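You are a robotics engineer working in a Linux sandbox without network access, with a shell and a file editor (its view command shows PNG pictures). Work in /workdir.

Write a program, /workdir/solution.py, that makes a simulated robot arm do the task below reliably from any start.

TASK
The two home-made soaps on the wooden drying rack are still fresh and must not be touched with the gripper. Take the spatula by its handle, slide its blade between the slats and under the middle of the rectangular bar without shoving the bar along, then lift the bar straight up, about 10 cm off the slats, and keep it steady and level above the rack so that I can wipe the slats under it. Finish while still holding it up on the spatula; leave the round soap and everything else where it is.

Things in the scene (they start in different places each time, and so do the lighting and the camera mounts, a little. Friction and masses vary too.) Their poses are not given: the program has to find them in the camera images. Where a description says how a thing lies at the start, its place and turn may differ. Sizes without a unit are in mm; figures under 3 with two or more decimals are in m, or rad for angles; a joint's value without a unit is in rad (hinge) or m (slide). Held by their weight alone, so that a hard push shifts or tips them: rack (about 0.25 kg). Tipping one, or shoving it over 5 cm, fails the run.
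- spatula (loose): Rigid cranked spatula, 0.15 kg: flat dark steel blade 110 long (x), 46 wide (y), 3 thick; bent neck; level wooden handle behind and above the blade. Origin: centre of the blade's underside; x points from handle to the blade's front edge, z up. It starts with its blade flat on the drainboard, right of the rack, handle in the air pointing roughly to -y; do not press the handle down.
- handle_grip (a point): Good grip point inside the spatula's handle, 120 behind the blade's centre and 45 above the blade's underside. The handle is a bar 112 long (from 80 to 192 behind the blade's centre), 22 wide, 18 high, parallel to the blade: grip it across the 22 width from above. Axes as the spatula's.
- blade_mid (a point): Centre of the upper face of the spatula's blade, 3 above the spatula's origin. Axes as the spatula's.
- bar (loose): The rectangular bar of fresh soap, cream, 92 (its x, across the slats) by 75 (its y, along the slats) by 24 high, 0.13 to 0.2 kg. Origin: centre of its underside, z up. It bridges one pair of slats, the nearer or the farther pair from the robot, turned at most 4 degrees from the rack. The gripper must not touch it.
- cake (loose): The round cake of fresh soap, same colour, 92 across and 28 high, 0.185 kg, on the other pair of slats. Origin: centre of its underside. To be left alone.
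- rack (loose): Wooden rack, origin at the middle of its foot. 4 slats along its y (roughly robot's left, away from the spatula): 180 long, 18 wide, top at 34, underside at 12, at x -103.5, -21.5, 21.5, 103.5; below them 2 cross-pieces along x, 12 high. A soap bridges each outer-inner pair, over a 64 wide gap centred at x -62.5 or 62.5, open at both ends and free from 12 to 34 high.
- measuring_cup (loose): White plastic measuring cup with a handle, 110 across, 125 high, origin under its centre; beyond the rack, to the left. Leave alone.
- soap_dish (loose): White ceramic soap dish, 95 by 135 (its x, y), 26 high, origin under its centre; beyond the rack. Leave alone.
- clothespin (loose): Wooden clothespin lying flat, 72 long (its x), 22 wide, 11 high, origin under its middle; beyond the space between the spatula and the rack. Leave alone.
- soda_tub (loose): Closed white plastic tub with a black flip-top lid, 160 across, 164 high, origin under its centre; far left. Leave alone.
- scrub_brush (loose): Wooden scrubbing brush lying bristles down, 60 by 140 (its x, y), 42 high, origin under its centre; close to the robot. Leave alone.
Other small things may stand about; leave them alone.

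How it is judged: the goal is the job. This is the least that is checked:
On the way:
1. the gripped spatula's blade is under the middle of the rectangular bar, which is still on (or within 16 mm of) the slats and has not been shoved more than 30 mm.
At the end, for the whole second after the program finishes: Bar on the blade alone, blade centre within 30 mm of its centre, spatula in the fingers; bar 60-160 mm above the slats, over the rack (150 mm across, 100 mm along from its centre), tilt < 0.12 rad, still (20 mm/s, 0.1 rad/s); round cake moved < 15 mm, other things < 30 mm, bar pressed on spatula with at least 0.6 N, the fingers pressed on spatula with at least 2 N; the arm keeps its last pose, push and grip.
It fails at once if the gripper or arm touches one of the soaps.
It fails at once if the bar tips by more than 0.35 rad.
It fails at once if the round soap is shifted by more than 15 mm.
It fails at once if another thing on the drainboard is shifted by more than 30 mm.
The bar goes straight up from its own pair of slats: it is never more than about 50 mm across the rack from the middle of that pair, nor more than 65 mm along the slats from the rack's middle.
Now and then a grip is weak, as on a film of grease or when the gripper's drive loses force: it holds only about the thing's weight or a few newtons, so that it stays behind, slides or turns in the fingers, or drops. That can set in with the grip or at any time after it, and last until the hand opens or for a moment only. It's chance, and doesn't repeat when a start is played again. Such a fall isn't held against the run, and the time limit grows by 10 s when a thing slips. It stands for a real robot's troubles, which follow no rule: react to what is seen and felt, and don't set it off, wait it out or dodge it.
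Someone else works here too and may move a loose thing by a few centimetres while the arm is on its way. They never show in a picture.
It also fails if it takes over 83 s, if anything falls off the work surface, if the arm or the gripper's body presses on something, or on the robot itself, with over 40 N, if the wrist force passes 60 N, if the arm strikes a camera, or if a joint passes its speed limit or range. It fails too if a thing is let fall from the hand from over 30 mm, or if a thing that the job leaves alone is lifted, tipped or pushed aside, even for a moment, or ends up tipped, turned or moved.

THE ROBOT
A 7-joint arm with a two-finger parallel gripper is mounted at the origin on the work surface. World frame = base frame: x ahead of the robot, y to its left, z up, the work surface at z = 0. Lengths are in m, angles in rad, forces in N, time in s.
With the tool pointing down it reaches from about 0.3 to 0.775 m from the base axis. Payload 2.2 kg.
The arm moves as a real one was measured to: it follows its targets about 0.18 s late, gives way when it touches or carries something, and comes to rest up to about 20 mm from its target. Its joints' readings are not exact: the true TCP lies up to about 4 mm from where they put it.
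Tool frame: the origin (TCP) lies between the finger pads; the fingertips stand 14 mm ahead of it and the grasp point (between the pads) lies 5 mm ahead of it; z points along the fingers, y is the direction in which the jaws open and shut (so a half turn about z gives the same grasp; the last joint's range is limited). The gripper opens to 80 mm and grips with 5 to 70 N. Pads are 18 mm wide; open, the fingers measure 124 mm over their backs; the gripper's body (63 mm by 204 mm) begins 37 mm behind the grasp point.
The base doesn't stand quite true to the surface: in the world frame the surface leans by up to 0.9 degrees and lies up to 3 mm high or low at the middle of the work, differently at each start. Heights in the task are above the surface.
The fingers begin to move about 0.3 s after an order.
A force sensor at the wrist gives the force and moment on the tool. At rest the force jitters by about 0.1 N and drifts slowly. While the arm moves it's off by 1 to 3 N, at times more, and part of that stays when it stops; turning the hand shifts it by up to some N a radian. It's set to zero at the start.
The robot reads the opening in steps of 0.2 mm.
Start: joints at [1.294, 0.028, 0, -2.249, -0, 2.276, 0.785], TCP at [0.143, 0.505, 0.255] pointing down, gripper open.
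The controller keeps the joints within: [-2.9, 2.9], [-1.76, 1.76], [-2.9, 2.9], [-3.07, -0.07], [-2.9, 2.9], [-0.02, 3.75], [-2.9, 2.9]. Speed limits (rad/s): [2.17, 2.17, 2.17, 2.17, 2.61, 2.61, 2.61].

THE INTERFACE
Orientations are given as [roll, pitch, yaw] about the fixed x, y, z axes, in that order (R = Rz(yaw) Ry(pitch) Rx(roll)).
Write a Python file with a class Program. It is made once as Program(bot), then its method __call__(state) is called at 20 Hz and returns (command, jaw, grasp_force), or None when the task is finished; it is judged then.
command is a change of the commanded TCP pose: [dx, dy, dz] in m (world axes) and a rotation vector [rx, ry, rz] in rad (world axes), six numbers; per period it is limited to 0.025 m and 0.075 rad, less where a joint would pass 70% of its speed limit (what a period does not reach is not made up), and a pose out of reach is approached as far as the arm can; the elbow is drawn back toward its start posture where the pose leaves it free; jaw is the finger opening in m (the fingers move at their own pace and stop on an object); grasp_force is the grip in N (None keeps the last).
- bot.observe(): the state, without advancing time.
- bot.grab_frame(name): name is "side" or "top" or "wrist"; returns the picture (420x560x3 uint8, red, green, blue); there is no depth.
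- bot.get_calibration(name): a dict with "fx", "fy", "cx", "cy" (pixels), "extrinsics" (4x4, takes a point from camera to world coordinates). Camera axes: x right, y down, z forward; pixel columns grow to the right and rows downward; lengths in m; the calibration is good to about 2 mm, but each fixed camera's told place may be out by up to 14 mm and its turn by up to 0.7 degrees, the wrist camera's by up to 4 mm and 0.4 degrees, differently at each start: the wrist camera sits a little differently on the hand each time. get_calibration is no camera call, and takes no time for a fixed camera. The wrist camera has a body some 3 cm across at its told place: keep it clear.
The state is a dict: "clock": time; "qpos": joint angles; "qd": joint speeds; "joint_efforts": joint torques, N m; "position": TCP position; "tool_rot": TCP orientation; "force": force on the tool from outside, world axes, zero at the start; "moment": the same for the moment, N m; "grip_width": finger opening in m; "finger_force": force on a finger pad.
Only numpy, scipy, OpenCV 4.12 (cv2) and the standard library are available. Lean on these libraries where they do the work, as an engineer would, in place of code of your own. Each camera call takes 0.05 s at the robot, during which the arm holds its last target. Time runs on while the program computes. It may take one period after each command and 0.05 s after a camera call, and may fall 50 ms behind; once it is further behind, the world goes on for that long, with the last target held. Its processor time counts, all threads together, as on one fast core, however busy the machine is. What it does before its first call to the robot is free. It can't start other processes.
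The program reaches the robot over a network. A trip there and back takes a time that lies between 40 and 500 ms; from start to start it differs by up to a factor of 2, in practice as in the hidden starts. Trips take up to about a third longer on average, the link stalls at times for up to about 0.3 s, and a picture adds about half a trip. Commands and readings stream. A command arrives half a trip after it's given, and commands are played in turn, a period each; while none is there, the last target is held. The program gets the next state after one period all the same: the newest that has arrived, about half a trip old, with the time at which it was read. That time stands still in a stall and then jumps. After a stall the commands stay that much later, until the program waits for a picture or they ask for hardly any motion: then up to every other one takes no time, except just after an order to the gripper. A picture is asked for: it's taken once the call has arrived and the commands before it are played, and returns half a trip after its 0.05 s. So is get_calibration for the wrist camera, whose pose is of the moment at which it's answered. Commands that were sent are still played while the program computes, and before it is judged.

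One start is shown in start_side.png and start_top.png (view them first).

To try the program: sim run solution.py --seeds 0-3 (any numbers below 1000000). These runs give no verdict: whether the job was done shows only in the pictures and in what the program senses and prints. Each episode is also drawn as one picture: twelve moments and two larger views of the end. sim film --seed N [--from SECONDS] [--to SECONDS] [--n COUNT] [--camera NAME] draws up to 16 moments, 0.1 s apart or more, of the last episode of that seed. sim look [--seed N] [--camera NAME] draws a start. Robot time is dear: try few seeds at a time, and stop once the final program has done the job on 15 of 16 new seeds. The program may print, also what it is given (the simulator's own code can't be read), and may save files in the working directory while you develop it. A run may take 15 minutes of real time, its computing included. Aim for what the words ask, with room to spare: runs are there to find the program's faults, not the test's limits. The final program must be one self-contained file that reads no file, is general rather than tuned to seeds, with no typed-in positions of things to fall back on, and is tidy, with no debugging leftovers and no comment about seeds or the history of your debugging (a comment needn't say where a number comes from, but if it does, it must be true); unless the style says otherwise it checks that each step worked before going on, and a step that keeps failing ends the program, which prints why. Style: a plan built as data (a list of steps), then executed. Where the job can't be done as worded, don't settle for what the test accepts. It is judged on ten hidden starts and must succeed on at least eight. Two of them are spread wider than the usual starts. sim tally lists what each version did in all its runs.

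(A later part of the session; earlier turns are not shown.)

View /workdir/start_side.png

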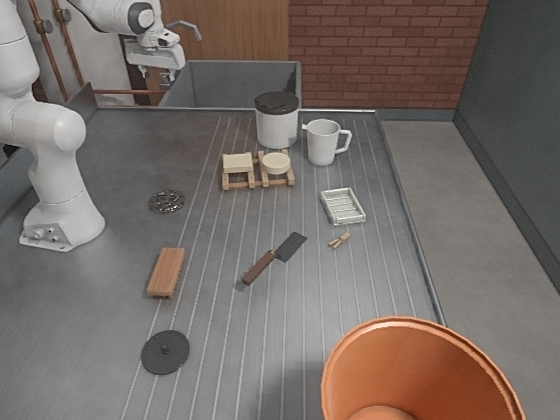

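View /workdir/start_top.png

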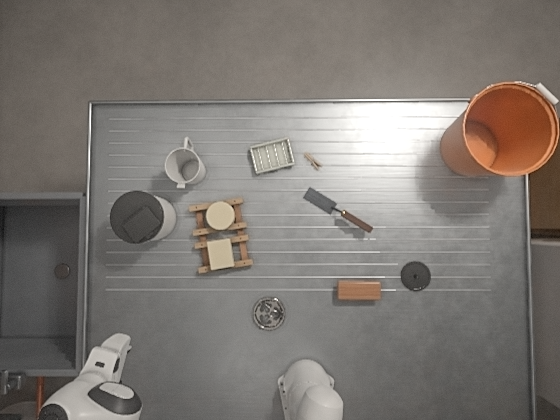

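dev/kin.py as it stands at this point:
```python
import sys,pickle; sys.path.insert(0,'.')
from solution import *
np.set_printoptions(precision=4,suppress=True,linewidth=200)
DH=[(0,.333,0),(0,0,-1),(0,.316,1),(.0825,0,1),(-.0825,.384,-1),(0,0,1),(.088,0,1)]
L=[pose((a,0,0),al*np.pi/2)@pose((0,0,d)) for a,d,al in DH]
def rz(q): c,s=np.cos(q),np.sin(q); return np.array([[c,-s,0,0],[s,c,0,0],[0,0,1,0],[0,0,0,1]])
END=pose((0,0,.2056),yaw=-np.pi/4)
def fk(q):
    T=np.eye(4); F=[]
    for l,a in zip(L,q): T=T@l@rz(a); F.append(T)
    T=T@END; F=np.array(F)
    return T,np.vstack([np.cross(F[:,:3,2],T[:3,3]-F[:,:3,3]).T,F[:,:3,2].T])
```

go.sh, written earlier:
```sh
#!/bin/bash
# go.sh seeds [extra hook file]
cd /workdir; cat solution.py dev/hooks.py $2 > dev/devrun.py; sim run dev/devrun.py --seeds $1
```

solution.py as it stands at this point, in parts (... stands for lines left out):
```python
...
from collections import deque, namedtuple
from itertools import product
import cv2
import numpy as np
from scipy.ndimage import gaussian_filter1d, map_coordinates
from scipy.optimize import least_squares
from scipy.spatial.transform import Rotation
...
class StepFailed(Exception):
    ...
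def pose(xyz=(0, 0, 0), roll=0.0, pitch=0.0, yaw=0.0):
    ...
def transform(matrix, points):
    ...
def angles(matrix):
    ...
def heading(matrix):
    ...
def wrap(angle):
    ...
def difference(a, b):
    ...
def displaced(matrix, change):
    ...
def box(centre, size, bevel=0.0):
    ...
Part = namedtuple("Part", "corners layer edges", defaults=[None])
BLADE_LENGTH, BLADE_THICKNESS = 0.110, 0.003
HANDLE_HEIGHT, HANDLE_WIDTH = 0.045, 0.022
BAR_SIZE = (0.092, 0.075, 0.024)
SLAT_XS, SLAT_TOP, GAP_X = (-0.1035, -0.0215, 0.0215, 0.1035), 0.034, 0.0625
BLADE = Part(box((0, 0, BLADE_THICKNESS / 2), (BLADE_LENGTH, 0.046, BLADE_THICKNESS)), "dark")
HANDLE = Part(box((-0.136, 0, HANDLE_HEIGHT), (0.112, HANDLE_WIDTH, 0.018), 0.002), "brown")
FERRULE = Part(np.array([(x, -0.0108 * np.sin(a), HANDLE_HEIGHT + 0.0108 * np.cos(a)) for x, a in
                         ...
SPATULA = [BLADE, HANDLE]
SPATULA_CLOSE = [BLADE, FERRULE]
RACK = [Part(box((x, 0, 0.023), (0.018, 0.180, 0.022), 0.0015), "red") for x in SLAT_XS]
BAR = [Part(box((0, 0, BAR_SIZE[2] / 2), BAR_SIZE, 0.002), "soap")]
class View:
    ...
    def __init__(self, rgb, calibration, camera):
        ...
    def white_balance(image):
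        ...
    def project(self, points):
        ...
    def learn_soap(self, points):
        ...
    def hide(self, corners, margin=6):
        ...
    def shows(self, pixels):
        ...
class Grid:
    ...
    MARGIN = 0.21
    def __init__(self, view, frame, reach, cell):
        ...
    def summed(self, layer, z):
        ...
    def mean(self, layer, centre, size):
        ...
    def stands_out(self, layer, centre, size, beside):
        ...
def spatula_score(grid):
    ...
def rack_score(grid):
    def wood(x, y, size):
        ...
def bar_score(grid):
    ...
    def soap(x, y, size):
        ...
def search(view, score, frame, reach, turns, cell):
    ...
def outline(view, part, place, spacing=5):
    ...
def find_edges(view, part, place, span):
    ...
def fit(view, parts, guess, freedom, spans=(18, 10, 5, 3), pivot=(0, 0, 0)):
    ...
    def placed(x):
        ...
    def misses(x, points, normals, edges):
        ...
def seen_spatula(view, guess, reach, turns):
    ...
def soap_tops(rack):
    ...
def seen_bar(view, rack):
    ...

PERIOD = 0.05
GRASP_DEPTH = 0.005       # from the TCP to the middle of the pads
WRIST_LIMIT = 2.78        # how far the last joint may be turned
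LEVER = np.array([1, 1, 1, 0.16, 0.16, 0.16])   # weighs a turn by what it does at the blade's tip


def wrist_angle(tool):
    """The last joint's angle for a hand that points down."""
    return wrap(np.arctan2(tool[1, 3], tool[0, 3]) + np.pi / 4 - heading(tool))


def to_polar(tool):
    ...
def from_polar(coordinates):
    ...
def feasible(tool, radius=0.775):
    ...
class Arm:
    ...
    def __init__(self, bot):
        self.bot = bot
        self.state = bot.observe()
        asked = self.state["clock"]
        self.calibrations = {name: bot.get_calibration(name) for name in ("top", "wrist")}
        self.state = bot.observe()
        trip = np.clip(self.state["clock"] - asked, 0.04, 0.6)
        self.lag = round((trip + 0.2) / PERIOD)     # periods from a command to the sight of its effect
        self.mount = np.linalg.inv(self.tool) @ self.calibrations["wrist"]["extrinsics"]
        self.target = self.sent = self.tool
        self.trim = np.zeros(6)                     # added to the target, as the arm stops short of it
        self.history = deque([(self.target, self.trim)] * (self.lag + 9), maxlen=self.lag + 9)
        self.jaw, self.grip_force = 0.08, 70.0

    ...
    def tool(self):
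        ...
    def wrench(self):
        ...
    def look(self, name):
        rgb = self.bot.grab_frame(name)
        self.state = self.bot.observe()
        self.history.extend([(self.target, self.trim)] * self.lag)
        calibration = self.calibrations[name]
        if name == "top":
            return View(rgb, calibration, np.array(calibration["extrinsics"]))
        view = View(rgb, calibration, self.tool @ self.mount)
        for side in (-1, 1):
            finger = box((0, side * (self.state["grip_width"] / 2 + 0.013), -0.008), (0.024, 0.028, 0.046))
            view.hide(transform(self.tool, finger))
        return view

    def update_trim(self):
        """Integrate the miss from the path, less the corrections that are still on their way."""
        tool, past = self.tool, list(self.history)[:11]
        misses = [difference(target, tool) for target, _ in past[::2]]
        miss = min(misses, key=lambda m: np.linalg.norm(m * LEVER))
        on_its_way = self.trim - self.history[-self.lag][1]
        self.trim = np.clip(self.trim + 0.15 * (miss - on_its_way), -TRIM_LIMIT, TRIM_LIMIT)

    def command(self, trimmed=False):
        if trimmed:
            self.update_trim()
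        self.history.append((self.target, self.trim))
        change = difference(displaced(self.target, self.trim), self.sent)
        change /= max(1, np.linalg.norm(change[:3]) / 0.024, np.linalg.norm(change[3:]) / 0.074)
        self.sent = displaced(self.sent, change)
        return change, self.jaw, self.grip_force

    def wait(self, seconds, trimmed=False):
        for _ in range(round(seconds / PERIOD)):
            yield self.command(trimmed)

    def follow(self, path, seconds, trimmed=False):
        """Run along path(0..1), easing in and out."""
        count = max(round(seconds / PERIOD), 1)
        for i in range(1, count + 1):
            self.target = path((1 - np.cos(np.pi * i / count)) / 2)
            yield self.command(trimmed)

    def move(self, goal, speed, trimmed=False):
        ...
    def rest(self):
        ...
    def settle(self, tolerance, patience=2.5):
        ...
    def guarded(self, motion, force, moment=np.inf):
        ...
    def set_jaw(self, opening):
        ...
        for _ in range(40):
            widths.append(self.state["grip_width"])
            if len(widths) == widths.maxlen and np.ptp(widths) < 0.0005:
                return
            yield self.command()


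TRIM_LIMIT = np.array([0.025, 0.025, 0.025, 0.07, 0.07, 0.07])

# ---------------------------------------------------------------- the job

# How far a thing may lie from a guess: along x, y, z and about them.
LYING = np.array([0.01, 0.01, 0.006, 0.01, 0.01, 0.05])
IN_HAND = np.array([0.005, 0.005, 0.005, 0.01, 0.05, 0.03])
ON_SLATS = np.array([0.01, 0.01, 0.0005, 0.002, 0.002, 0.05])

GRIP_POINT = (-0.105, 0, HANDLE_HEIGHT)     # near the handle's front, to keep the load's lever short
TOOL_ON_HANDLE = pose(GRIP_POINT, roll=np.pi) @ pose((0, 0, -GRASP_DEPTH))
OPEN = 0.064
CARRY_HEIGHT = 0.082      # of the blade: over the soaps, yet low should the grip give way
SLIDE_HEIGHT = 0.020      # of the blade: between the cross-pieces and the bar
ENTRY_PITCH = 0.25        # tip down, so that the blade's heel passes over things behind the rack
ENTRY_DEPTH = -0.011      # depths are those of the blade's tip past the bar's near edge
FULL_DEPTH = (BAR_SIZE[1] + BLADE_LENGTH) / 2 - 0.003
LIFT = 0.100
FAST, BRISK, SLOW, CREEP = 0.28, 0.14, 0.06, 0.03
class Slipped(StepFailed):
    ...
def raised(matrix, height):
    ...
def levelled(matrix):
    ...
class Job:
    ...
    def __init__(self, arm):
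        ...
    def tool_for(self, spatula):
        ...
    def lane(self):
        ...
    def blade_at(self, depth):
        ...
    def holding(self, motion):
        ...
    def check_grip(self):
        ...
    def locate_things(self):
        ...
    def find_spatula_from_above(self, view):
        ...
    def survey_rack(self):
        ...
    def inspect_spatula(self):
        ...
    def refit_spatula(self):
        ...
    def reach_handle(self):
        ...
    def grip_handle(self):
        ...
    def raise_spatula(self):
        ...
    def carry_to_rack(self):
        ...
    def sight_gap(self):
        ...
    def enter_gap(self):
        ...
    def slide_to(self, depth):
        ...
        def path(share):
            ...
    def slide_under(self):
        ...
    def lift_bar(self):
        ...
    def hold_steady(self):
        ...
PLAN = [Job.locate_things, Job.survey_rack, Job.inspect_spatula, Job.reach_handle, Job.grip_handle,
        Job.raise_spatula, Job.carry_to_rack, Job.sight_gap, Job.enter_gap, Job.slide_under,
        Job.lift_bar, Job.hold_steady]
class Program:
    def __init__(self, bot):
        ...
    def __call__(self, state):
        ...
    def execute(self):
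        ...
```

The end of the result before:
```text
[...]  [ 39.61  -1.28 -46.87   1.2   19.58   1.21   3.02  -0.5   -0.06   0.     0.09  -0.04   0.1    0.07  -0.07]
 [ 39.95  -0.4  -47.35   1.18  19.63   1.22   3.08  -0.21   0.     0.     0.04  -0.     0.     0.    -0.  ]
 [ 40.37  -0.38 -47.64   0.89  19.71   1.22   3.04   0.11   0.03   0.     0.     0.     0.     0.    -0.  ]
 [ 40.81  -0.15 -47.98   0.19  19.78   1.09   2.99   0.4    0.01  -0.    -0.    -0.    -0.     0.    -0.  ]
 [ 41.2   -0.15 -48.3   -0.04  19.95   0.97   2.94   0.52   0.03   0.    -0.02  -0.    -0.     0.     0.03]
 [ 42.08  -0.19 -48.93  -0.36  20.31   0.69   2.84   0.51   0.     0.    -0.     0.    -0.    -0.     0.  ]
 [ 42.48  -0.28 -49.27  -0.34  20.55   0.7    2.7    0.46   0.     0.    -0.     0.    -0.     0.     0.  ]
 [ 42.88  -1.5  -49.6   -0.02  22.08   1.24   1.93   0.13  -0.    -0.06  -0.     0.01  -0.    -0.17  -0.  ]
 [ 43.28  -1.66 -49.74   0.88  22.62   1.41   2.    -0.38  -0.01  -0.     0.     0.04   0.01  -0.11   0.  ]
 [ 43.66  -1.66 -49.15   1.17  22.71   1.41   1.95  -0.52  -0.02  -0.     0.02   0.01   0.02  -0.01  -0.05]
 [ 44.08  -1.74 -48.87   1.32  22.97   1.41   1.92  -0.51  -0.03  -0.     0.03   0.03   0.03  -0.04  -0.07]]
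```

```bash
cd /workdir; cat > dev/t9.py <<'E'
from kin import *
def frames(q):
    T=np.eye(4); F=[]
    for l,a in zip(L,q): T=T@l@rz(a); F.append(T)
    return F
def greg(q):
    F=frames(q); Y=np.zeros((7,28))
    for k in range(7):
        for j in range(k+1):
            z=F[j][:3,2]; Y[j,4*k]=np.cross(z,F[k][:3,3]-F[j][:3,3])[2]; Y[j,4*k+1:4*k+4]=np.cross(z,F[k][:3,:3].T)[:,2]
    return Y
for fn in sys.argv[1:]:
  R=pickle.load(open(fn,'rb')); log=R['log'] if isinstance(R,dict) else R[0]
  A=[];b=[];jj=[]
  for l in log:
    st=l[0]; Y=greg(st['qpos'])
    for j in range(7):
        v=st['qd'][j]
        if .01<abs(v)<.3:
            e=np.eye(7)[j]; A.append(np.r_[Y[j],e*np.sign(v),e*v,e]); b.append(st['joint_efforts'][j]); jj.append(j)
  A=np.array(A);b=np.array(b); x=np.linalg.lstsq(A,b,rcond=1e-6)[0]; x=least_squares(lambda x:np.r_[A@x-b,x*1e-3],x,jac=lambda x:np.vstack([A,np.eye(49)*1e-3]),loss='soft_l1',f_scale=.05).x
  print(fn,'f',x[28:35],'v',x[35:42],'b',x[42:],np.median(np.abs(A@x-b)))
KQ=np.diag([40,30,50,25,35,25,10.]);KX=np.diag([750,750,750,15,15,15.])
T,J=fk(log[-1][0]['qpos']); K=KQ+J.T@KX@J; print((J@np.linalg.solve(K,np.diag(x[28:35])))*1e3)
E
python3 dev/t9.py data/probe0.pkl data/s0a.pkl
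```

```text
data/probe0.pkl f [0.7653 1.0452 0.6676 0.9981 0.6094 0.4823 0.5106] v [-1.1345  1.1368  1.3432  0.5818  1.7547 -0.0811 -0.0285] b [ -0.674   18.1185  -0.3476 -20.4154  -0.7168 -62.7552  -0.001 ] 0.07636057066702451
data/s0a.pkl f [0.7097 1.3221 0.6775 1.253  0.8987 0.5907 0.5187] v [ 0.6163 -1.4601  2.3138 -2.5272 -0.2945 -0.21   -0.1446] b [-0.8603 -2.2117 -0.6942 -1.5458  0.1375  8.605  -0.0056] 0.06941614754569203
[[  0.0617   1.6856   0.0372   2.9075   0.0098   0.555    0.0367]
 [  0.7415  -0.1028   0.5297  -0.1995   0.1605  -0.0317   0.4744]
 [ -0.0049  -2.6335   0.0075  -0.3233   0.0049  -0.5736   0.0116]
 [ -4.0228   0.3559   3.5119   0.5879  11.6302  -0.8766  -3.4644]
 [  0.2678   1.8639  -0.2842   5.2673  -0.8291 -10.0745   0.668 ]
 [  0.9475   0.0104   0.2182   0.1343  -6.5785  -0.2094 -18.5144]]
```

```bash
cd /workdir; python3 - <<'E'
s=open('solution.py').read()
s=s.replace('''def wrist_angle(tool):''','''# Each joint's frame in the one before it, then the arm's stiffness and friction as seen in trials.
LINKS = [pose((a, 0, 0), twist * np.pi / 2) @ pose((0, 0, d)) for a, d, twist in
         [(0, 0.333, 0), (0, 0, -1), (0, 0.316, 1), (0.0825, 0, 1), (-0.0825, 0.384, -1), (0, 0, 1), (0.088, 0, 1)]]
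JOINT_STIFFNESS = np.diag([40, 30, 50, 25, 35, 25, 10])
TOOL_STIFFNESS = np.diag([750, 750, 750, 15, 15, 15])
JOINT_FRICTION = np.array([0.7, 1.15, 0.6, 1.1, 0.7, 0.5, 0.47])


def jacobian(joints, tcp):
    frame, columns = np.eye(4), []
    for link, angle in zip(LINKS, joints):
        frame = frame @ link @ pose(yaw=angle)
        columns.append(np.r_[np.cross(frame[:3, 2], tcp - frame[:3, 3]), frame[:3, 2]])
    return np.array(columns).T


def wrist_angle(tool):''')
s=s.replace('''        change = difference(displaced(self.target, self.trim), self.sent)
''','''        wanted = displaced(self.target, self.trim)
        change = difference(displaced(wanted, self.friction_lead(wanted)), self.sent)
''')
s=s.replace('''    def command(self''','''    def friction_lead(self, wanted):
        """How far the command must run ahead for each joint to overcome its friction."""
        jac = jacobian(self.state["qpos"], self.state["position"])
        steps = np.linalg.pinv(jac) @ difference(wanted, self.wanted)
        self.wanted = wanted
        self.directions = np.clip(self.directions + steps / 0.002, -1, 1)
        stiffness = JOINT_STIFFNESS + jac.T @ TOOL_STIFFNESS @ jac
        return jac @ np.linalg.solve(stiffness, JOINT_FRICTION * self.directions)

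    def command(self''')
s=s.replace("self.target = self.sent = self.tool","self.target = self.wanted = self.sent = self.tool\n        self.directions = np.zeros(7)               # the way each joint was last asked to turn")
open('solution.py','w').write(s)
E
cat > dev/track.py <<'E'
def _track(job):
    global JOINT_FRICTION
    arm=job.arm; F=JOINT_FRICTION.copy()
    job.grip=np.linalg.inv(TOOL_ON_HANDLE)
    for x,y,gain in ((.62,.0,0),(.62,.0,1),(.42,-.05,1)):
        JOINT_FRICTION=F*gain
        job.rack=pose((x-GAP_X,y,.17),yaw=-.1); job.bar=job.rack@pose((GAP_X,0,SLAT_TOP)); print('mode',x,gain)
        def rep(name,g):
            t0=arm.state['clock']; E=[]
            for c in g:
                B=np.linalg.inv(job.lane())@arm.tool@job.grip; tip=transform(B,[(.055,0,0)])[0]
                E.append(np.r_[tip*1e3,(tip[2]-max(tip[0],0)*B[2,0])*1e3,angles(B)*1e3]); yield c
            print(name,round(arm.state['clock']-t0,1))
            if name!='-': print(np.array(E[::-5][::-1]).round(1).T)
        yield from arm.move(job.tool_for(job.lane()@pose((.05,0,CARRY_HEIGHT))),FAST); yield from arm.rest()
        entry=job.tool_for(job.blade_at(ENTRY_DEPTH))
        yield from arm.move(raised(entry,.057),BRISK)
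        yield from rep('settle',arm.settle(.002))
        yield from rep('down',arm.move(entry,SLOW,True))
        yield from rep('settle',arm.settle(.002))
        job.depth=ENTRY_DEPTH
        yield from rep('slide',job.slide_to(FULL_DEPTH))
        yield from rep('settle',arm.settle(.002))
PLAN=[_track]
E
dev/go.sh 2 dev/track.py
```

```text
seed 2: ran (41.72 s)
  peaks (forces smoothed over 0.04 s; joint_speed as a share of its limit): {'wrist_N': 1.05, 'joint_speed': 0.38}
  printed:
    lag 8 mount [ 0.072 -0.015 -0.078]
    data/run_21453.pkl
      0.2 s  _track
    mode 0.62 0
    settle 1.6
    [[ 32.5   2.1  -5.6  -5.4  -4.   -5.   -8.2]
     [  2.    2.3   2.2   1.3   0.6   0.1   0. ]
     [ 76.4  76.   76.8  79.   80.   80.5  80.6]
     [ 81.3  76.4  76.8  79.   80.   80.5  80.6]
     [ -8.9  -7.6  -4.5  -1.7   0.4   0.7   0.6]
     [150.5 211.9 229.3 232.7 236.6 241.1 246.8]
     [ 18.3  18.1  13.5   5.7   1.4  -0.6  -1.6]]
    down 1.4
    [[ -9.3 -10.8 -11.2 -11.3 -11.5 -11.7]
     [  0.1   0.3   0.4   0.4   0.2  -0.9]
     [ 80.5  80.3  80.1  76.9  65.3  46.6]
     [ 80.5  80.3  80.1  76.9  65.3  46.6]
     [  0.6   1.    1.2   5.7  17.6  18.3]
     [248.4 250.6 251.1 251.3 252.1 252.9]
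     [ -1.6  -1.2  -0.9  -1.9  -2.8  -2.5]]
    settle 1.4
    [[-11.7 -11.5 -11.3 -11.2 -11.1 -10.9]
     [ -1.2  -1.   -1.7  -2.1  -2.1  -1.4]
     [ 38.1  29.6  28.2  27.6  26.8  24.5]
     [ 38.1  29.6  28.2  27.6  26.8  24.5]
     [ 15.5   9.1   3.9   1.1  -0.4  -0.7]
     [253.  252.3 251.5 250.9 250.6 250.3]
     [ -2.   -1.   -0.3   0.1   0.2   0.2]]
    slide 3.7
    [[-10.8 -10.7  -9.9  -7.   -2.5   3.4  10.4  17.4  28.7  42.5  51.6  60.3  66.5  73.5  77.5]
     [ -0.7  -0.2  -0.2  -0.4  -0.7  -1.   -1.1   0.2  -0.8  -1.4   0.2   2.2   3.3   3.7   3.9]
     [ 22.9  21.8  21.4  20.7  19.6  18.   16.1  12.8  12.   13.9  17.8  21.3  20.9  19.4  18.7]
     [ 22.9  21.8  21.4  20.7  19.6  18.8  18.7  16.9  17.8  20.2  23.1  24.6  22.7  21.1  20.3]
     [ -0.4   0.2   0.4   0.5   0.4   0.3   0.3  -0.8  -4.5  -6.1  -4.3  -1.1   1.6   1.9   1. ]
     [250.1 250.  250.  249.6 249.  248.  246.8 236.9 201.7 150.5 102.6  53.7  26.8  22.5  20.5]
     [  0.1   0.1  -0.1  -0.3  -0.7  -1.2  -1.1   2.7 -12.6 -25.9 -22.7 -12.6  -4.    5.6  11.7]]
    settle 1.5
    [[80.9 83.  84.  85.4 87.1 88.4]
     [ 3.   2.3  1.6  1.5  1.7  1.9]
     [18.8 18.9 19.1 19.5 19.7 19.8]
     [19.8 19.4 19.3 19.4 19.4 19.5]
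     [ 0.2  0.  -0.  -0.2 -0.3 -0.3]
     [12.9  6.6  1.4 -1.2 -2.6 -3.2]
     [ 9.9  7.1  3.2  3.   5.   7.1]]
    mode 0.62 1
    settle 2.5
    [[  2.8  -6.   -6.4  -6.7  -7.3  -8.2  -8.5  -8.6  -8.6  -8.7]
     [ -7.9  -8.   -7.1  -5.7  -1.9  -0.3   0.7   1.5   1.6   1.6]
     [ 78.3  78.3  80.2  80.   79.5  79.4  79.3  79.1  79.   79. ]
     [ 78.9  78.3  80.2  80.   79.5  79.4  79.3  79.1  79.   79. ]
     [ -9.9 -11.7 -14.3 -12.7  -5.3  -1.7   1.8   4.6   5.    5. ]
     [210.9 232.6 235.3 239.2 244.4 247.7 248.9 249.  249.  249. ]
     [  0.3  -2.   -4.1  -3.4  -0.9   0.7   1.2   1.4   1.4   1.2]]
    down 1.3
    [[ -8.9 -10.1 -10.9 -11.4 -11.4 -11.1]
     [  1.6   1.5   1.5   1.4   1.3   0.9]
     [ 79.   79.   79.   75.6  61.2  44.3]
     [ 79.   79.   79.   75.6  61.2  44.3]
     [  5.    5.    5.    0.8  -1.3  -0.6]
     [249.  249.  249.  248.8 249.4 250. ]
     [  0.8  -1.1  -2.3  -1.8  -0.8   0. ]]
    settle 1.3
    [[-11.1 -10.9 -10.8 -10.9 -10.9 -10.9]
     [  0.8   0.4   0.4   0.2   0.2  -0. ]
     [ 42.2  29.   24.8  24.9  24.9  24.8]
     [ 42.2  29.   24.8  24.9  24.9  24.8]
     [ -0.5   0.5   1.3   0.3   0.3  -0.5]
     [250.  250.  249.7 249.8 249.8 249.8]
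     [  0.1   0.5   0.7   0.5   0.5   0. ]]
    slide 3.7
    [[-10.8 -10.9 -10.4  -5.3   0.2   7.1  14.9  24.9  32.4  43.9  54.7  64.5  68.5  79.6  83.1]
     [  0.1   0.3   0.3   0.2  -0.2  -0.6  -0.3   0.3   0.3   0.2   0.2   0.2  -0.3  -0.9  -1.1]
     [ 24.1  23.3  22.1  20.9  19.5  17.4  16.2  15.9  14.9  15.2  16.3  18.4  18.8  17.8  17.8]
     [ 24.1  23.3  22.1  20.9  19.6  19.2  19.7  20.7  20.1  20.2  20.   20.1  19.7  18.6  18.6]
     [ -1.   -0.7   0.2   0.7  -0.2  -1.8  -1.4   1.1   2.4   1.9   1.4   0.8  -0.6  -5.1  -5.1]
     [249.5 249.8 252.1 252.6 252.1 251.5 240.  195.4 162.1 114.6  68.4  25.7  12.6  10.1   8.9]
     [ -0.4  -0.6  -0.8   0.4   0.8   0.2   0.1  -2.2  -2.5  -1.5  -0.6  -0.1  -2.3   3.4   3.8]]
    settle 1.2
    [[84.8 86.8 87.4 87.7 87.8]
     [-1.5 -1.7 -2.2 -1.8 -1.2]
     [18.2 18.7 19.2 19.3 19.7]
     [18.8 19.  19.2 19.2 19.5]
     [-5.3 -5.6 -5.9 -4.2 -2.1]
     [ 6.6  3.4  0.3 -1.  -1.3]
     [ 2.3  1.7 -0.5 -1.4 -1.3]]
    mode 0.42 1
    settle 2.5
    [[ 19.7  -3.6  -6.9  -5.6  -7.3  -8.5 -11.6 -14.  -15.  -14.4]
     [  4.7   6.9   3.8   0.2  -2.4  -3.2  -3.6  -2.1  -1.3  -1.1]
     [ 82.9  84.1  84.2  81.9  78.9  78.1  78.   78.   78.3  78.9]
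     [ 86.4  84.1  84.2  81.9  78.9  78.1  78.   78.   78.3  78.9]
     [ 16.9  18.8   7.5   2.2  -1.8  -3.5  -6.8  -4.8  -4.3  -4.9]
     [180.  223.4 235.3 240.5 252.  254.7 256.6 256.6 253.7 250.3]
     [  5.6  -0.2  -2.   -1.3   0.7   0.3  -4.8  -2.4  -1.8  -0.3]]
    down 1.4
    [[-13.7 -11.3  -9.6  -7.8  -7.   -8.6]
     [ -1.3  -2.   -2.    0.3   2.8   3.5]
     [ 79.2  79.6  79.4  75.8  65.5  49.9]
     [ 79.2  79.6  79.4  75.8  65.5  49.9]
     [ -5.5  -6.6  -5.7   1.9   4.6   5.1]
     [249.6 249.9 253.  253.  250.1 247.7]
     [  0.4   3.3   7.5   6.8   1.3  -3.1]]
    settle 0.8
    [[ -9.3 -11.1 -11.5 -10.6]
     [  3.3   2.5   1.6   1.6]
     [ 43.   30.1  24.6  24.1]
     [ 43.   30.1  24.6  24.1]
     [  4.4   2.6   2.8   4. ]
     [246.7 245.3 244.7 245.2]
     [ -4.3  -5.6  -4.1  -1.5]]
    slide 3.8
    [[ -9.4  -8.9  -9.1  -8.1  -5.   -0.7   5.2   9.2  25.9  35.7  48.3  58.9  67.   75.2  80.5]
     [  1.4   1.2   0.1  -2.3  -3.4  -3.   -2.5  -2.2   0.1   1.3   1.7   1.3  -0.    0.7   0.2]
     [ 23.3  23.   22.8  22.8  21.   18.2  15.9  15.3  16.   16.9  17.8  18.5  19.1  17.8  16.9]
     [ 23.3  23.   22.8  22.8  21.   18.2  17.2  17.5  20.9  21.9  22.2  21.4  20.3  18.8  17.9]
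     [  5.3   5.8   2.6  -5.7  -9.5  -7.5  -5.   -4.1  -2.3  -0.9   0.    0.4   0.3   3.8   5. ]
     [247.8 250.6 252.6 254.6 254.9 254.2 254.3 250.  187.3 142.2  90.9  49.2  18.3  12.9  12.3]
     [  1.5   3.2   3.    2.1   1.3  -0.6  -1.3   0.9  -3.7  -3.8  -3.   -1.9  -3.6   2.7   3.3]]
    settle 0.5
    [[84.9 87.8]
     [ 0.1 -0.2]
     [17.4 18.4]
     [18.1 18.8]
     [ 4.2  2.3]
     [ 8.   3.5]
     [ 4.6  4.1]]
seed 2 drawn, picture: /workdir/pics/film_5_2.png
1 run
```

```bash
cd /workdir; cat > dev/armsim.py <<'E'
from kin import *
KQ=np.diag([40,30,50,25,35,25,10.]);KX=np.diag([750,750,750,15,15,15.]);DQ=np.diag([4,6,5,5,3,2,1.]);DX=np.diag([37,37,37,2,2,2.])
q0=np.array([1.294,0.028,0,-2.249,0,2.276,.785])
class Sim:
    def __init__(s,q,k=.015,W=(0,1,1,1,1,1,0),f=(.75,1.25,.68,1.25,.8,.55,.52),b=(0,)*7,damp=1):
        s.q=q.copy();s.c=q.copy();s.v=np.zeros(7);s.T=fk(q)[0];s.k=k;s.W=np.array(W);s.f=np.array(f);s.b=np.array(b);s.damp=damp
    def step(s,T=None):
        if T is not None: s.T=T
        T,J=fk(s.c); Ji=np.linalg.pinv(J); s.c=s.c+s.k*(np.eye(7)-Ji@J)@(s.W*(q0-s.c))+Ji@difference(s.T,T)
        T,J=fk(s.c); s.c+=np.linalg.pinv(J)@difference(s.T,T)
        T,J=fk(s.q); K=KQ+J.T@KX@J; D=(DQ+J.T@DX@J)*s.damp; M=np.diag([.5,.8,.4,.4,.1,.1,.1])+3.5*J[:3].T@J[:3]
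        h=.025; A=M/h+D+K*h/2
        for _ in range(2):
            r=M@s.v/h+K@(s.c-s.q)+s.b; v=s.v.copy()
            for it in range(12):
                for j in range(7):
                    u=r[j]-A[j]@v+A[j,j]*v[j]; v[j]=np.sign(u)*max(abs(u)-s.f[j],0)/A[j,j]
            s.v=v; s.q=s.q+h*v
if __name__=='__main__':
    log=pickle.load(open('data/run_21453.pkl','rb'))['log']
    Q=np.array([l[0]['qpos'] for l in log]); P=[fk(q)[0] for q in Q]
    def run(**k):
        S=Sim(Q[0],**k); o=[]
        for l in log: S.step(l[3]); o.append(S.q)
        o=np.array(o); F=[fk(q)[0] for q in o]; best=[]
        for d in range(3,9):
            E=np.array([difference(a,b) for a,b in zip(F[:-d],P[d:])]); best.append((np.median(np.linalg.norm(E*LEVER,axis=1)),d,np.median(E,0),np.median(np.abs(E-np.median(E,0)),0),np.abs(o[:-d]-Q[d:]).mean(0)))
        b=min(best,key=lambda b:b[0]); print(k,round(b[0]*1e3,2),b[1],b[2]*1e3,b[3]*1e3,b[4][[0,2,4]])
    for W in((0,1,1,1,1,1,0),(0,0,1,0,0,0,0),(1,1,1,1,1,1,1)):
        for k in(.005,.015,.03): run(k=k,W=W)
    run(damp=1.4); run(b=(.5,0,.4,0,0,0,0)); run(b=(-.5,0,-.4,0,0,0,0))
E
PYTHONPATH=dev python3 dev/armsim.py
```

```text
Traceback (most recent call last):
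  File "/workdir/dev/armsim.py", line 1, in <module>
    from kin import *
  File "/workdir/dev/kin.py", line 2, in <module>
    from solution import *
  File "/workdir/solution.py", line 9, in <module>
    import cv2
ModuleNotFoundError: No module named 'cv2'
```

```bash
cd /workdir; OMP_NUM_THREADS=1 python3 dev/armsim.py
```

```text
{'k': 0.005, 'W': (0, 1, 1, 1, 1, 1, 0)} 5.45 8 [-0.0199 -2.2057  3.0734 -7.1976  1.5331 -0.4821] [1.3914 2.3814 1.3004 4.3246 5.4581 2.1293] [0.191  0.2036 0.0606]
{'k': 0.015, 'W': (0, 1, 1, 1, 1, 1, 0)} 5.27 8 [ 0.343  -2.1004  3.0844 -6.5458  1.4053 -0.4704] [1.0808 2.2802 1.0998 3.2838 4.66   1.6444] [0.0509 0.0543 0.0167]
{'k': 0.03, 'W': (0, 1, 1, 1, 1, 1, 0)} 5.14 8 [ 0.2884 -2.0797  3.1031 -6.1932  1.1358 -0.3264] [1.0969 2.0701 1.1281 2.8037 4.283  1.3664] [0.0066 0.0057 0.0085]
{'k': 0.005, 'W': (0, 0, 1, 0, 0, 0, 0)} 5.43 8 [ 0.0142 -2.1316  3.0761 -7.506   1.6238 -0.748 ] [1.3792 2.3638 1.2983 4.4465 5.3642 2.2184] [0.1966 0.2094 0.0624]
{'k': 0.015, 'W': (0, 0, 1, 0, 0, 0, 0)} 5.46 8 [ 0.3148 -1.9927  3.0899 -7.7827  1.7682 -0.3004] [1.1006 2.376  1.0965 3.7121 4.6466 1.7912] [0.0595 0.0611 0.0196]
{'k': 0.03, 'W': (0, 0, 1, 0, 0, 0, 0)} 5.35 8 [ 0.2934 -2.0275  3.0973 -6.7543  1.72   -0.6693] [1.0893 2.2264 1.078  3.7351 4.0332 1.7824] [0.0447 0.0447 0.0192]
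{'k': 0.005, 'W': (1, 1, 1, 1, 1, 1, 1)} 6.19 8 [-0.4235 -2.2004  3.4589 -6.8797  1.637   0.3939] [1.309  2.5663 1.1782 7.0109 5.6161 3.2548] [0.459  0.4776 0.1538]
{'k': 0.015, 'W': (1, 1, 1, 1, 1, 1, 1)} 5.96 8 [-0.3337 -2.3513  3.3382 -6.6441  2.5803  0.5091] [1.3965 2.7756 1.2704 7.0584 5.3462 2.8907] [0.4868 0.5007 0.1689]
{'k': 0.03, 'W': (1, 1, 1, 1, 1, 1, 1)} 6.04 8 [-0.2968 -2.2649  3.2648 -7.8786  2.7244  0.6532] [1.4163 2.6063 1.2903 7.204  5.2577 2.7904] [0.5018 0.5131 0.1772]
{'damp': 1.4} 5.14 8 [ 0.2694 -2.0932  3.0755 -6.8205  1.7441 -0.5304] [0.9752 2.0545 1.0497 2.8748 5.144  1.7937] [0.052  0.0548 0.0167]
{'b': (0.5, 0, 0.4, 0, 0, 0, 0)} 5.15 8 [ 0.5266 -1.1507  3.0849 -7.8441  2.1257  0.5658] [1.1001 2.2839 1.1073 3.2694 4.6437 1.6355] [0.0528 0.0543 0.0168]
{'b': (-0.5, 0, -0.4, 0, 0, 0, 0)} 5.59 8 [ 0.1642 -2.9682  3.0824 -5.2856  0.6811 -1.4672] [1.0585 2.2825 1.0832 3.2712 4.6811 1.5802] [0.0492 0.0543 0.0167]
```

```bash
cd /workdir; cat > dev/t10.py <<'E'
from armsim import *
for fn in ('data/run_21453.pkl','data/s0a.pkl'):
  log=pickle.load(open(fn,'rb'))['log']; t=np.array([l[0]['clock'] for l in log])
  Q=np.array([l[0]['qpos'] for l in log]); P=[fk(q)[0] for q in Q]
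  for damp in (1,1.5):
    S=Sim(Q[0],k=.03,damp=damp); o=[]
    for l in log: S.step(l[3]); o.append(S.q)
    F=[fk(q)[0] for q in o]
    print(fn,damp)
    for a in range(0,len(F)-75,60):
        b=[]
        for d in range(2,14):
            E=np.array([difference(F[i],P[i+d]) for i in range(a,a+60)]); b.append((np.linalg.norm(E.std(0)*LEVER).round(4),d,E.mean(0)*1e3,E.std(0)*1e3))
        b=min(b,key=lambda b:b[0]); print(a,round(t[a]-a*.05,2),b[0],b[1],b[2].round(1),b[3].round(1))
E
OMP_NUM_THREADS=1 python3 dev/t10.py
```

```text
data/run_21453.pkl 1
0 0.18 0.0044 7 [ 2.3 -3.   3.9 -0.6 -7.3 -9.2] [2.2 3.1 1.7 5.5 4.8 5. ]
60 0.17 0.0019 10 [ 0.5 -2.5  3.9 -4.7 -6.1 -3.3] [0.3 1.4 0.4 6.7 1.1 3.5]
120 0.19 0.0008 10 [ 0.1 -3.4  4.3 -7.2 -1.1  0.4] [0.2 0.4 0.5 0.9 3.1 1.1]
180 0.19 0.0007 10 [ 0.3 -2.8  3.4 -6.7  5.2 -1. ] [0.1 0.6 0.3 1.  1.  1. ]
240 0.17 0.0013 9 [ 1.7  0.2  2.4 -5.1 -2.1  1.7] [0.9 0.4 0.5 1.3 4.4 0.7]
300 0.18 0.0048 9 [ 0.4  0.2  5.2  0.7 -5.9 -0.4] [1.7 1.8 3.8 8.7 3.3 2.6]
360 0.18 0.0017 10 [-2.2 -2.9  4.9 -6.7  5.8 -1.6] [0.9 1.  0.8 3.1 2.9 1.3]
420 0.18 0.0009 9 [ 0.5 -3.9  2.6 -7.1  1.6 -0.6] [0.2 0.2 0.8 1.  1.2 0.3]
480 0.19 0.002 8 [ 0.9 -0.2  2.5 -5.8  3.7  1.4] [0.7 1.4 0.9 4.7 1.7 1.3]
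540 0.18 0.0037 9 [-3.3 -0.7  3.3 -1.2 13.6 -0. ] [2.8 1.5 1.6 1.8 6.9 1.7]
600 0.18 0.0043 11 [ 0.3 -2.8  3.6 -8.2 -5.6  0.3] [0.6 3.5 1.7 9.8 4.9 2. ]
660 0.16 0.002 12 [ 0.5 -3.   3.5 -8.4  1.4 -0.3] [1.2 1.3 0.6 2.3 4.1 1.2]
720 0.17 0.0019 12 [ 0.8 -1.   2.7 -9.4  7.2  0.9] [0.5 1.4 0.6 6.4 2.4 1.4]
data/run_21453.pkl 1.5
0 0.18 0.0045 7 [ -2.2   2.3   3.6  -0.4  -9.1 -16.3] [2.6 2.7 1.6 6.2 6.9 8.2]
60 0.17 0.0022 9 [ 0.2 -2.9  4.3 -6.3 -7.3 -6.9] [0.4 1.7 0.3 5.8 1.2 4.6]
120 0.19 0.001 10 [-0.2 -3.2  4.9 -6.3 -2.   0.7] [0.3 0.3 0.6 1.4 3.9 1.7]
180 0.19 0.0007 10 [ 0.4 -3.1  3.5 -6.8  5.7 -1.1] [0.1 0.4 0.4 1.2 0.9 1.1]
240 0.17 0.0015 9 [ 1.8 -0.1  2.7 -9.4 -0.8  0.4] [0.9 0.2 0.4 3.7 5.1 2.6]
300 0.18 0.005 9 [ 0.5  1.   3.8  3.2 -6.6 -1.5] [ 1.6  2.8  3.  13.5  3.2  3.3]
360 0.18 0.0015 10 [-2.  -2.9  4.9 -5.9  5.6 -1.6] [0.8 0.9 0.7 3.7 2.5 1.4]
420 0.18 0.0007 9 [ 0.5 -4.   3.2 -6.9  2.  -0.6] [0.2 0.4 0.4 1.  1.5 0.3]
480 0.19 0.0019 7 [ 1.   0.3  2.3 -6.2  4.1  2. ] [0.7 1.3 1.1 3.8 1.6 1.4]
540 0.18 0.0042 8 [-3.  -1.6  3.4  0.3 19.7 -0.4] [ 2.7  1.9  1.8  3.1 11.6  2.2]
600 0.18 0.0043 10 [-0.1 -3.2  3.8 -7.6 -5.7 -0.6] [0.9 3.4 1.8 9.  4.4 2.9]
660 0.16 0.0021 11 [ 0.4 -2.9  3.2 -8.3  1.4 -0.3] [1.3 1.3 0.5 2.3 4.  1.2]
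720 0.17 0.002 11 [ 0.8 -0.5  2.5 -8.9  7.8  1. ] [0.5 1.4 0.7 6.  2.7 1.2]
data/s0a.pkl 1
0 0.14 0.0051 10 [ 0.3 -0.1  3.5  1.2 -7.1 -6.5] [3.5 2.9 2.  4.1 5.8 5.4]
60 1.06 0.0028 10 [ 0.4 -1.6  3.7 -5.5  0.7 -2.9] [1.2 1.9 0.3 2.  8.9 3.6]
120 1.77 0.0031 10 [ 0.6 -1.1  4.  -6.6  4.5 -0.3] [2.  1.6 1.2 1.9 7.9 1.5]
180 2.38 0.0011 10 [ 2.8 -4.   2.9 -9.3 -7.3  0.1] [0.6 0.6 0.7 1.2 1.1 1.3]
240 2.93 0.0009 12 [ 2.5 -4.   2.3 -8.8 -6.3  2.2] [0.3 0.3 0.6 1.2 1.4 2.6]
300 3.95 0.0047 10 [ 1.6 -3.   5.7 -4.7 -5.5  1.2] [3.4 2.6 1.4 2.2 7.9 2.1]
360 4.39 0.0094 12 [ 2.2 -0.7  5.6  0.6 -8.1  0.5] [1.9 9.  0.7 8.9 2.4 2.7]
420 5.71 0.003 12 [-0.7 -3.3  8.5 -4.3  3.3 -4. ] [1.1 2.3 1.2 4.2 5.5 2.1]
480 5.72 0.0026 10 [ 2.6 -3.6  6.1 -4.5 -5.6 -0.6] [1.7 0.4 1.5 2.7 5.7 2.1]
540 6.99 0.002 11 [ 2.9 -1.1  5.3 -3.3 -6.7  1.6] [0.5 1.6 0.8 1.5 2.5 1. ]
600 7.0 0.0015 9 [ 2.9  0.3  4.7 -1.  -1.2  0.7] [0.6 0.8 0.5 2.2 5.6 1.8]
data/s0a.pkl 1.5
0 0.14 0.0067 10 [ -4.8   3.2   3.5   2.   -9.3 -10.7] [4.6 4.  2.1 4.6 8.5 7.9]
60 1.06 0.0041 9 [-0.2 -3.8  4.  -6.3 -0.2 -5.6] [ 1.5  3.3  0.5  2.4 10.   3.5]
120 1.77 0.0029 9 [ 0.2 -2.5  3.  -7.   7.5 -2.2] [ 1.6  1.   1.4  2.  10.   2.4]
180 2.38 0.001 9 [ 2.7 -3.8  2.8 -9.7 -7.3 -0. ] [0.6 0.5 0.5 1.5 1.4 1. ]
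240 2.93 0.0008 11 [ 2.5 -4.   2.4 -9.  -6.6  2.4] [0.3 0.2 0.6 1.  1.1 2.7]
300 3.95 0.0048 9 [ 2.3 -2.   6.1 -5.1 -7.6  2. ] [3.3 2.9 1.  1.9 9.  2.6]
360 4.39 0.0089 11 [ 2.1  0.1  6.2  0.9 -8.8  1.5] [1.8 8.6 0.6 7.1 1.9 3. ]
420 5.71 0.0035 11 [-0.9 -3.4  8.5 -3.2  2.5 -3. ] [1.1 2.7 1.3 4.9 5.9 2.7]
480 5.72 0.0025 10 [ 2.4 -3.6  6.7 -3.  -4.5 -0.4] [1.6 0.4 1.5 3.4 5.8 2.4]
540 6.99 0.0019 11 [ 2.8 -1.5  5.6 -5.9 -5.9  1.9] [0.4 1.6 0.6 2.8 2.3 2.9]
600 7.0 0.0016 8 [ 2.9  0.6  4.7 -1.3 -1.3  0.2] [0.5 1.  0.5 1.9 5.4 2.4]
```

```bash
cd /workdir; python3 - <<'E'
s=open('solution.py').read()
a=s.index("# Each joint's frame in the one"); b=s.index("def wrist_angle")
s=s[:a]+'''TRIM_LIMIT = np.array([0.025, 0.025, 0.025, 0.07, 0.07, 0.07])

# A model of the arm, fitted to its logged motion, to feed the joints' friction forward.
LINKS = [pose((a, 0, 0), twist * np.pi / 2) @ pose((0, 0, d)) for a, d, twist in
         [(0, 0.333, 0), (0, 0, -1), (0, 0.316, 1), (0.0825, 0, 1), (-0.0825, 0.384, -1), (0, 0, 1), (0.088, 0, 1)]]
LAST_LINK = pose((0, 0, 0.2056), yaw=-np.pi / 4)
POSTURE_PULL = 0.03 * np.array([0, 1, 1, 1, 1, 1, 0])     # per period, toward the start posture
JOINT_STIFFNESS = np.diag([40, 30, 50, 25, 35, 25, 10])
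TOOL_STIFFNESS = np.diag([750, 750, 750, 15, 15, 15])
JOINT_FRICTION = np.array([0.7, 1.15, 0.6, 1.1, 0.7, 0.5, 0.47])
RESPONSE = 0.2            # share of the way to its target that the arm covers in a period
GAIN = 0.12
WIDTH = 0.002


def kinematics(joints):
    """The tool's pose and Jacobian."""
    frames = [np.eye(4)]
    for link, turn in zip(LINKS, Rotation.from_euler("z", joints[:, None]).as_matrix()):
        frames.append(frames[-1] @ link)
        frames[-1][:3, :3] = frames[-1][:3, :3] @ turn
    tool = frames[-1] @ LAST_LINK
    axes, origins = np.array(frames)[1:, :3, 2], np.array(frames)[1:, :3, 3]
    return tool, np.hstack([np.cross(axes, tool[:3, 3] - origins), axes]).T


'''+s[b:]
s=s.replace('''

TRIM_LIMIT = np.array([0.025, 0.025, 0.025, 0.07, 0.07, 0.07])

# ---------------------------------------------------------------- the job''','''

# ---------------------------------------------------------------- the job''')
a=s.index("        trip = np.clip("); b=s.index("        self.jaw, self.grip_force")
s=s[:a]+'''        trip = np.clip(2 * (self.state["clock"] - asked), 0.1, 0.55)    # the new state is half a trip old
        self.lag = round((trip + 0.1) / PERIOD)     # periods from a command to the first sight of its effect
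        self.mount = np.linalg.inv(self.tool) @ self.calibrations["wrist"]["extrinsics"]
        self.target = self.sent = self.tool
        self.trim = np.zeros(6)                     # added to the target, as the arm sags away from it
        self.expected = deque([self.tool] * (self.lag + 6), maxlen=self.lag + 6)
        self.posture = self.joints = np.array(self.state["qpos"])
        self.directions = np.zeros(7)               # the way each joint was last asked to turn
'''+s[b:]
a=s.index("    def update_trim"); b=s.index("        change /= max(")
s=s[:a]+'''    def update_trim(self):
        """Move the trim toward the arm's miss from where the commands that it has got should put it."""
        tool = self.tool
        miss = min((difference(self.expected[i], tool) for i in range(8)),
                   key=lambda m: np.linalg.norm((m - self.trim) * LEVER))
        self.trim = np.clip(self.trim + GAIN * (miss - self.trim), -TRIM_LIMIT, TRIM_LIMIT)

    def friction_lead(self, wanted):
        """How far the command must run ahead for each joint to overcome its friction."""
        tool, jacobian = kinematics(self.joints)
        pull = POSTURE_PULL * (self.posture - self.joints)
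        steps = pull + np.linalg.pinv(jacobian, 1e-2) @ (difference(wanted, tool) - jacobian @ pull)
        self.joints = self.joints + steps
        self.directions = np.clip(self.directions + steps / WIDTH, -1, 1)
        stiffness = JOINT_STIFFNESS + jacobian.T @ TOOL_STIFFNESS @ jacobian
        return jacobian @ np.linalg.solve(stiffness, JOINT_FRICTION * self.directions)

    def command(self, trimmed=False):
        if trimmed:
            self.update_trim()
        wanted = displaced(self.target, self.trim)
        self.expected.append(displaced(self.expected[-1], RESPONSE * difference(wanted, self.expected[-1])))
        change = difference(displaced(wanted, self.friction_lead(wanted)), self.sent)
'''+s[b:]
s=s.replace("        self.history.extend([(self.target, self.trim)] * self.lag)\n","        self.expected.extend([displaced(self.target, self.trim)] * self.lag)\n")
open('solution.py','w').write(s)
E
cat > dev/t11.py <<'E'
from armsim import *
import solution as so
from multiprocessing import Pool
def episode(a):
    cfg,seed=a; rng=np.random.default_rng(seed)
    so.GAIN,so.WIDTH,so.RESPONSE=cfg['g'],cfg['w'],cfg['r']; so.JOINT_FRICTION=np.array([0.7,1.15,0.6,1.1,0.7,0.5,0.47])*cfg['f']
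    trip=rng.uniform(.2,.45); D=int(trip/.05+rng.uniform(2,5))
    S=Sim(q0,k=.03,f=np.array([.75,1.25,.68,1.25,.8,.55,.52])*rng.uniform(.85,1.15,7),b=np.array([-.8,1.5,-.6,-.8,0,0,0])+rng.normal(0,.1,7),damp=rng.uniform(1,1.4))
    def state(t): T=fk(S.q)[0]; return dict(clock=t,qpos=S.q.copy(),qd=S.v.copy(),position=T[:3,3],tool_rot=angles(T),force=np.zeros(3),moment=np.zeros(3))
    class B:
        t=0
        def observe(s): return state(s.t)
        def get_calibration(s,n): s.t=trip/2; return dict(extrinsics=np.eye(4))
    arm=Arm(B()); job=Job(arm); job.grip=np.linalg.inv(TOOL_ON_HANDLE); buf=deque([state(0)]*D)
    job.rack=pose((rng.uniform(.36,.7)-GAP_X,rng.uniform(0,.3),0),yaw=rng.uniform(-.2,.15)); job.bar=job.rack@pose((GAP_X,0,SLAT_TOP))
    def run(g):
        E=[]
        for c in g:
            S.step(displaced(S.T,c[0])); buf.append(state(0)); arm.state=buf.popleft()
            B=np.linalg.inv(job.lane())@fk(S.q)[0]@job.grip; tip=transform(B,[(.055,0,0)])[0]; E.append(np.r_[tip,tip[2]-max(tip[0],0)*B[2,0]]*1e3)
        return np.array(E).reshape(-1,4)
    run(arm.move(job.tool_for(pose((.5,-.2,0),yaw=rng.uniform(-1,2.5))),FAST)); run(arm.rest()); a=len(run(arm.settle(.002)))
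    run(arm.move(job.tool_for(job.lane()@pose((.05,0,CARRY_HEIGHT))),FAST)); run(arm.rest())
    entry=job.tool_for(job.blade_at(ENTRY_DEPTH)); run(arm.move(raised(entry,.057),BRISK)); b=len(run(arm.settle(.003)))
    E1=np.vstack([run(arm.move(entry,SLOW,True)),run(arm.settle(.002))]); job.depth=ENTRY_DEPTH
    E2=np.vstack([run(job.slide_to(FULL_DEPTH)),run(arm.settle(.002))])
    E=np.vstack([E1,E2]); m=E[:,2]<38; u=E2[:,0]>0
    return [a*.05,b*.05,len(E1)*.05,len(E2)*.05,np.abs(E[m,1]).max(),E1[:,0].max()+11,E2[u,3].max()-20,20-E2[u,3].min(),abs(E2[-1,0]-89.5)]
if __name__=='__main__':
  np.set_printoptions(precision=1)
  base=dict(g=.12,w=.002,r=.2,f=1)
  with Pool(4) as p:
    for ch in eval(sys.argv[1]):
        r=np.array(p.map(episode,[({**base,**ch},s) for s in range(16)])); print(ch,r.mean(0),r.max(0)[4:])
E
time OMP_NUM_THREADS=1 python3 dev/t11.py "[{},dict(f=0),dict(f=.8),dict(g=.06),dict(g=.2),dict(w=.0007),dict(w=.005),dict(r=.15)]"
```

```text
{} [2.1 0.7 1.9 4.9 1.8 4.7 1.4 1.4 0.9] [2.7 8.6 2.4 1.9 1.7]
{'f': 0} [1.8 1.6 3.6 5.5 5.  2.1 1.7 3.7 0.8] [6.9 3.8 2.4 5.8 1.2]
{'f': 0.8} [2.  0.9 2.  5.1 2.3 3.9 1.5 1.9 0.8] [4.  7.9 2.2 2.4 1.6]
{'g': 0.06} [2.1 0.7 1.9 4.4 1.7 3.7 1.2 1.2 1.2] [2.6 6.4 2.1 2.  1.7]
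{'g': 0.2} [2.2 0.9 1.9 5.  1.7 4.6 1.4 1.4 0.7] [ 2.8 10.1  2.   2.   1.5]
{'w': 0.0007} [2.1 0.7 1.9 5.  1.7 4.6 1.3 1.4 1. ] [3.  7.9 1.9 2.  1.7]
{'w': 0.005} [2.1 0.8 1.9 4.9 2.1 4.3 1.6 1.3 1.2] [3.  7.6 2.8 1.7 1.9]
{'r': 0.15} [2.2 0.9 2.1 5.5 1.8 9.4 2.3 1.4 1.2] [ 3.2 15.   3.3  2.9  2. ]

real	1m24.589s
user	5m8.804s
sys	0m0.399s
```

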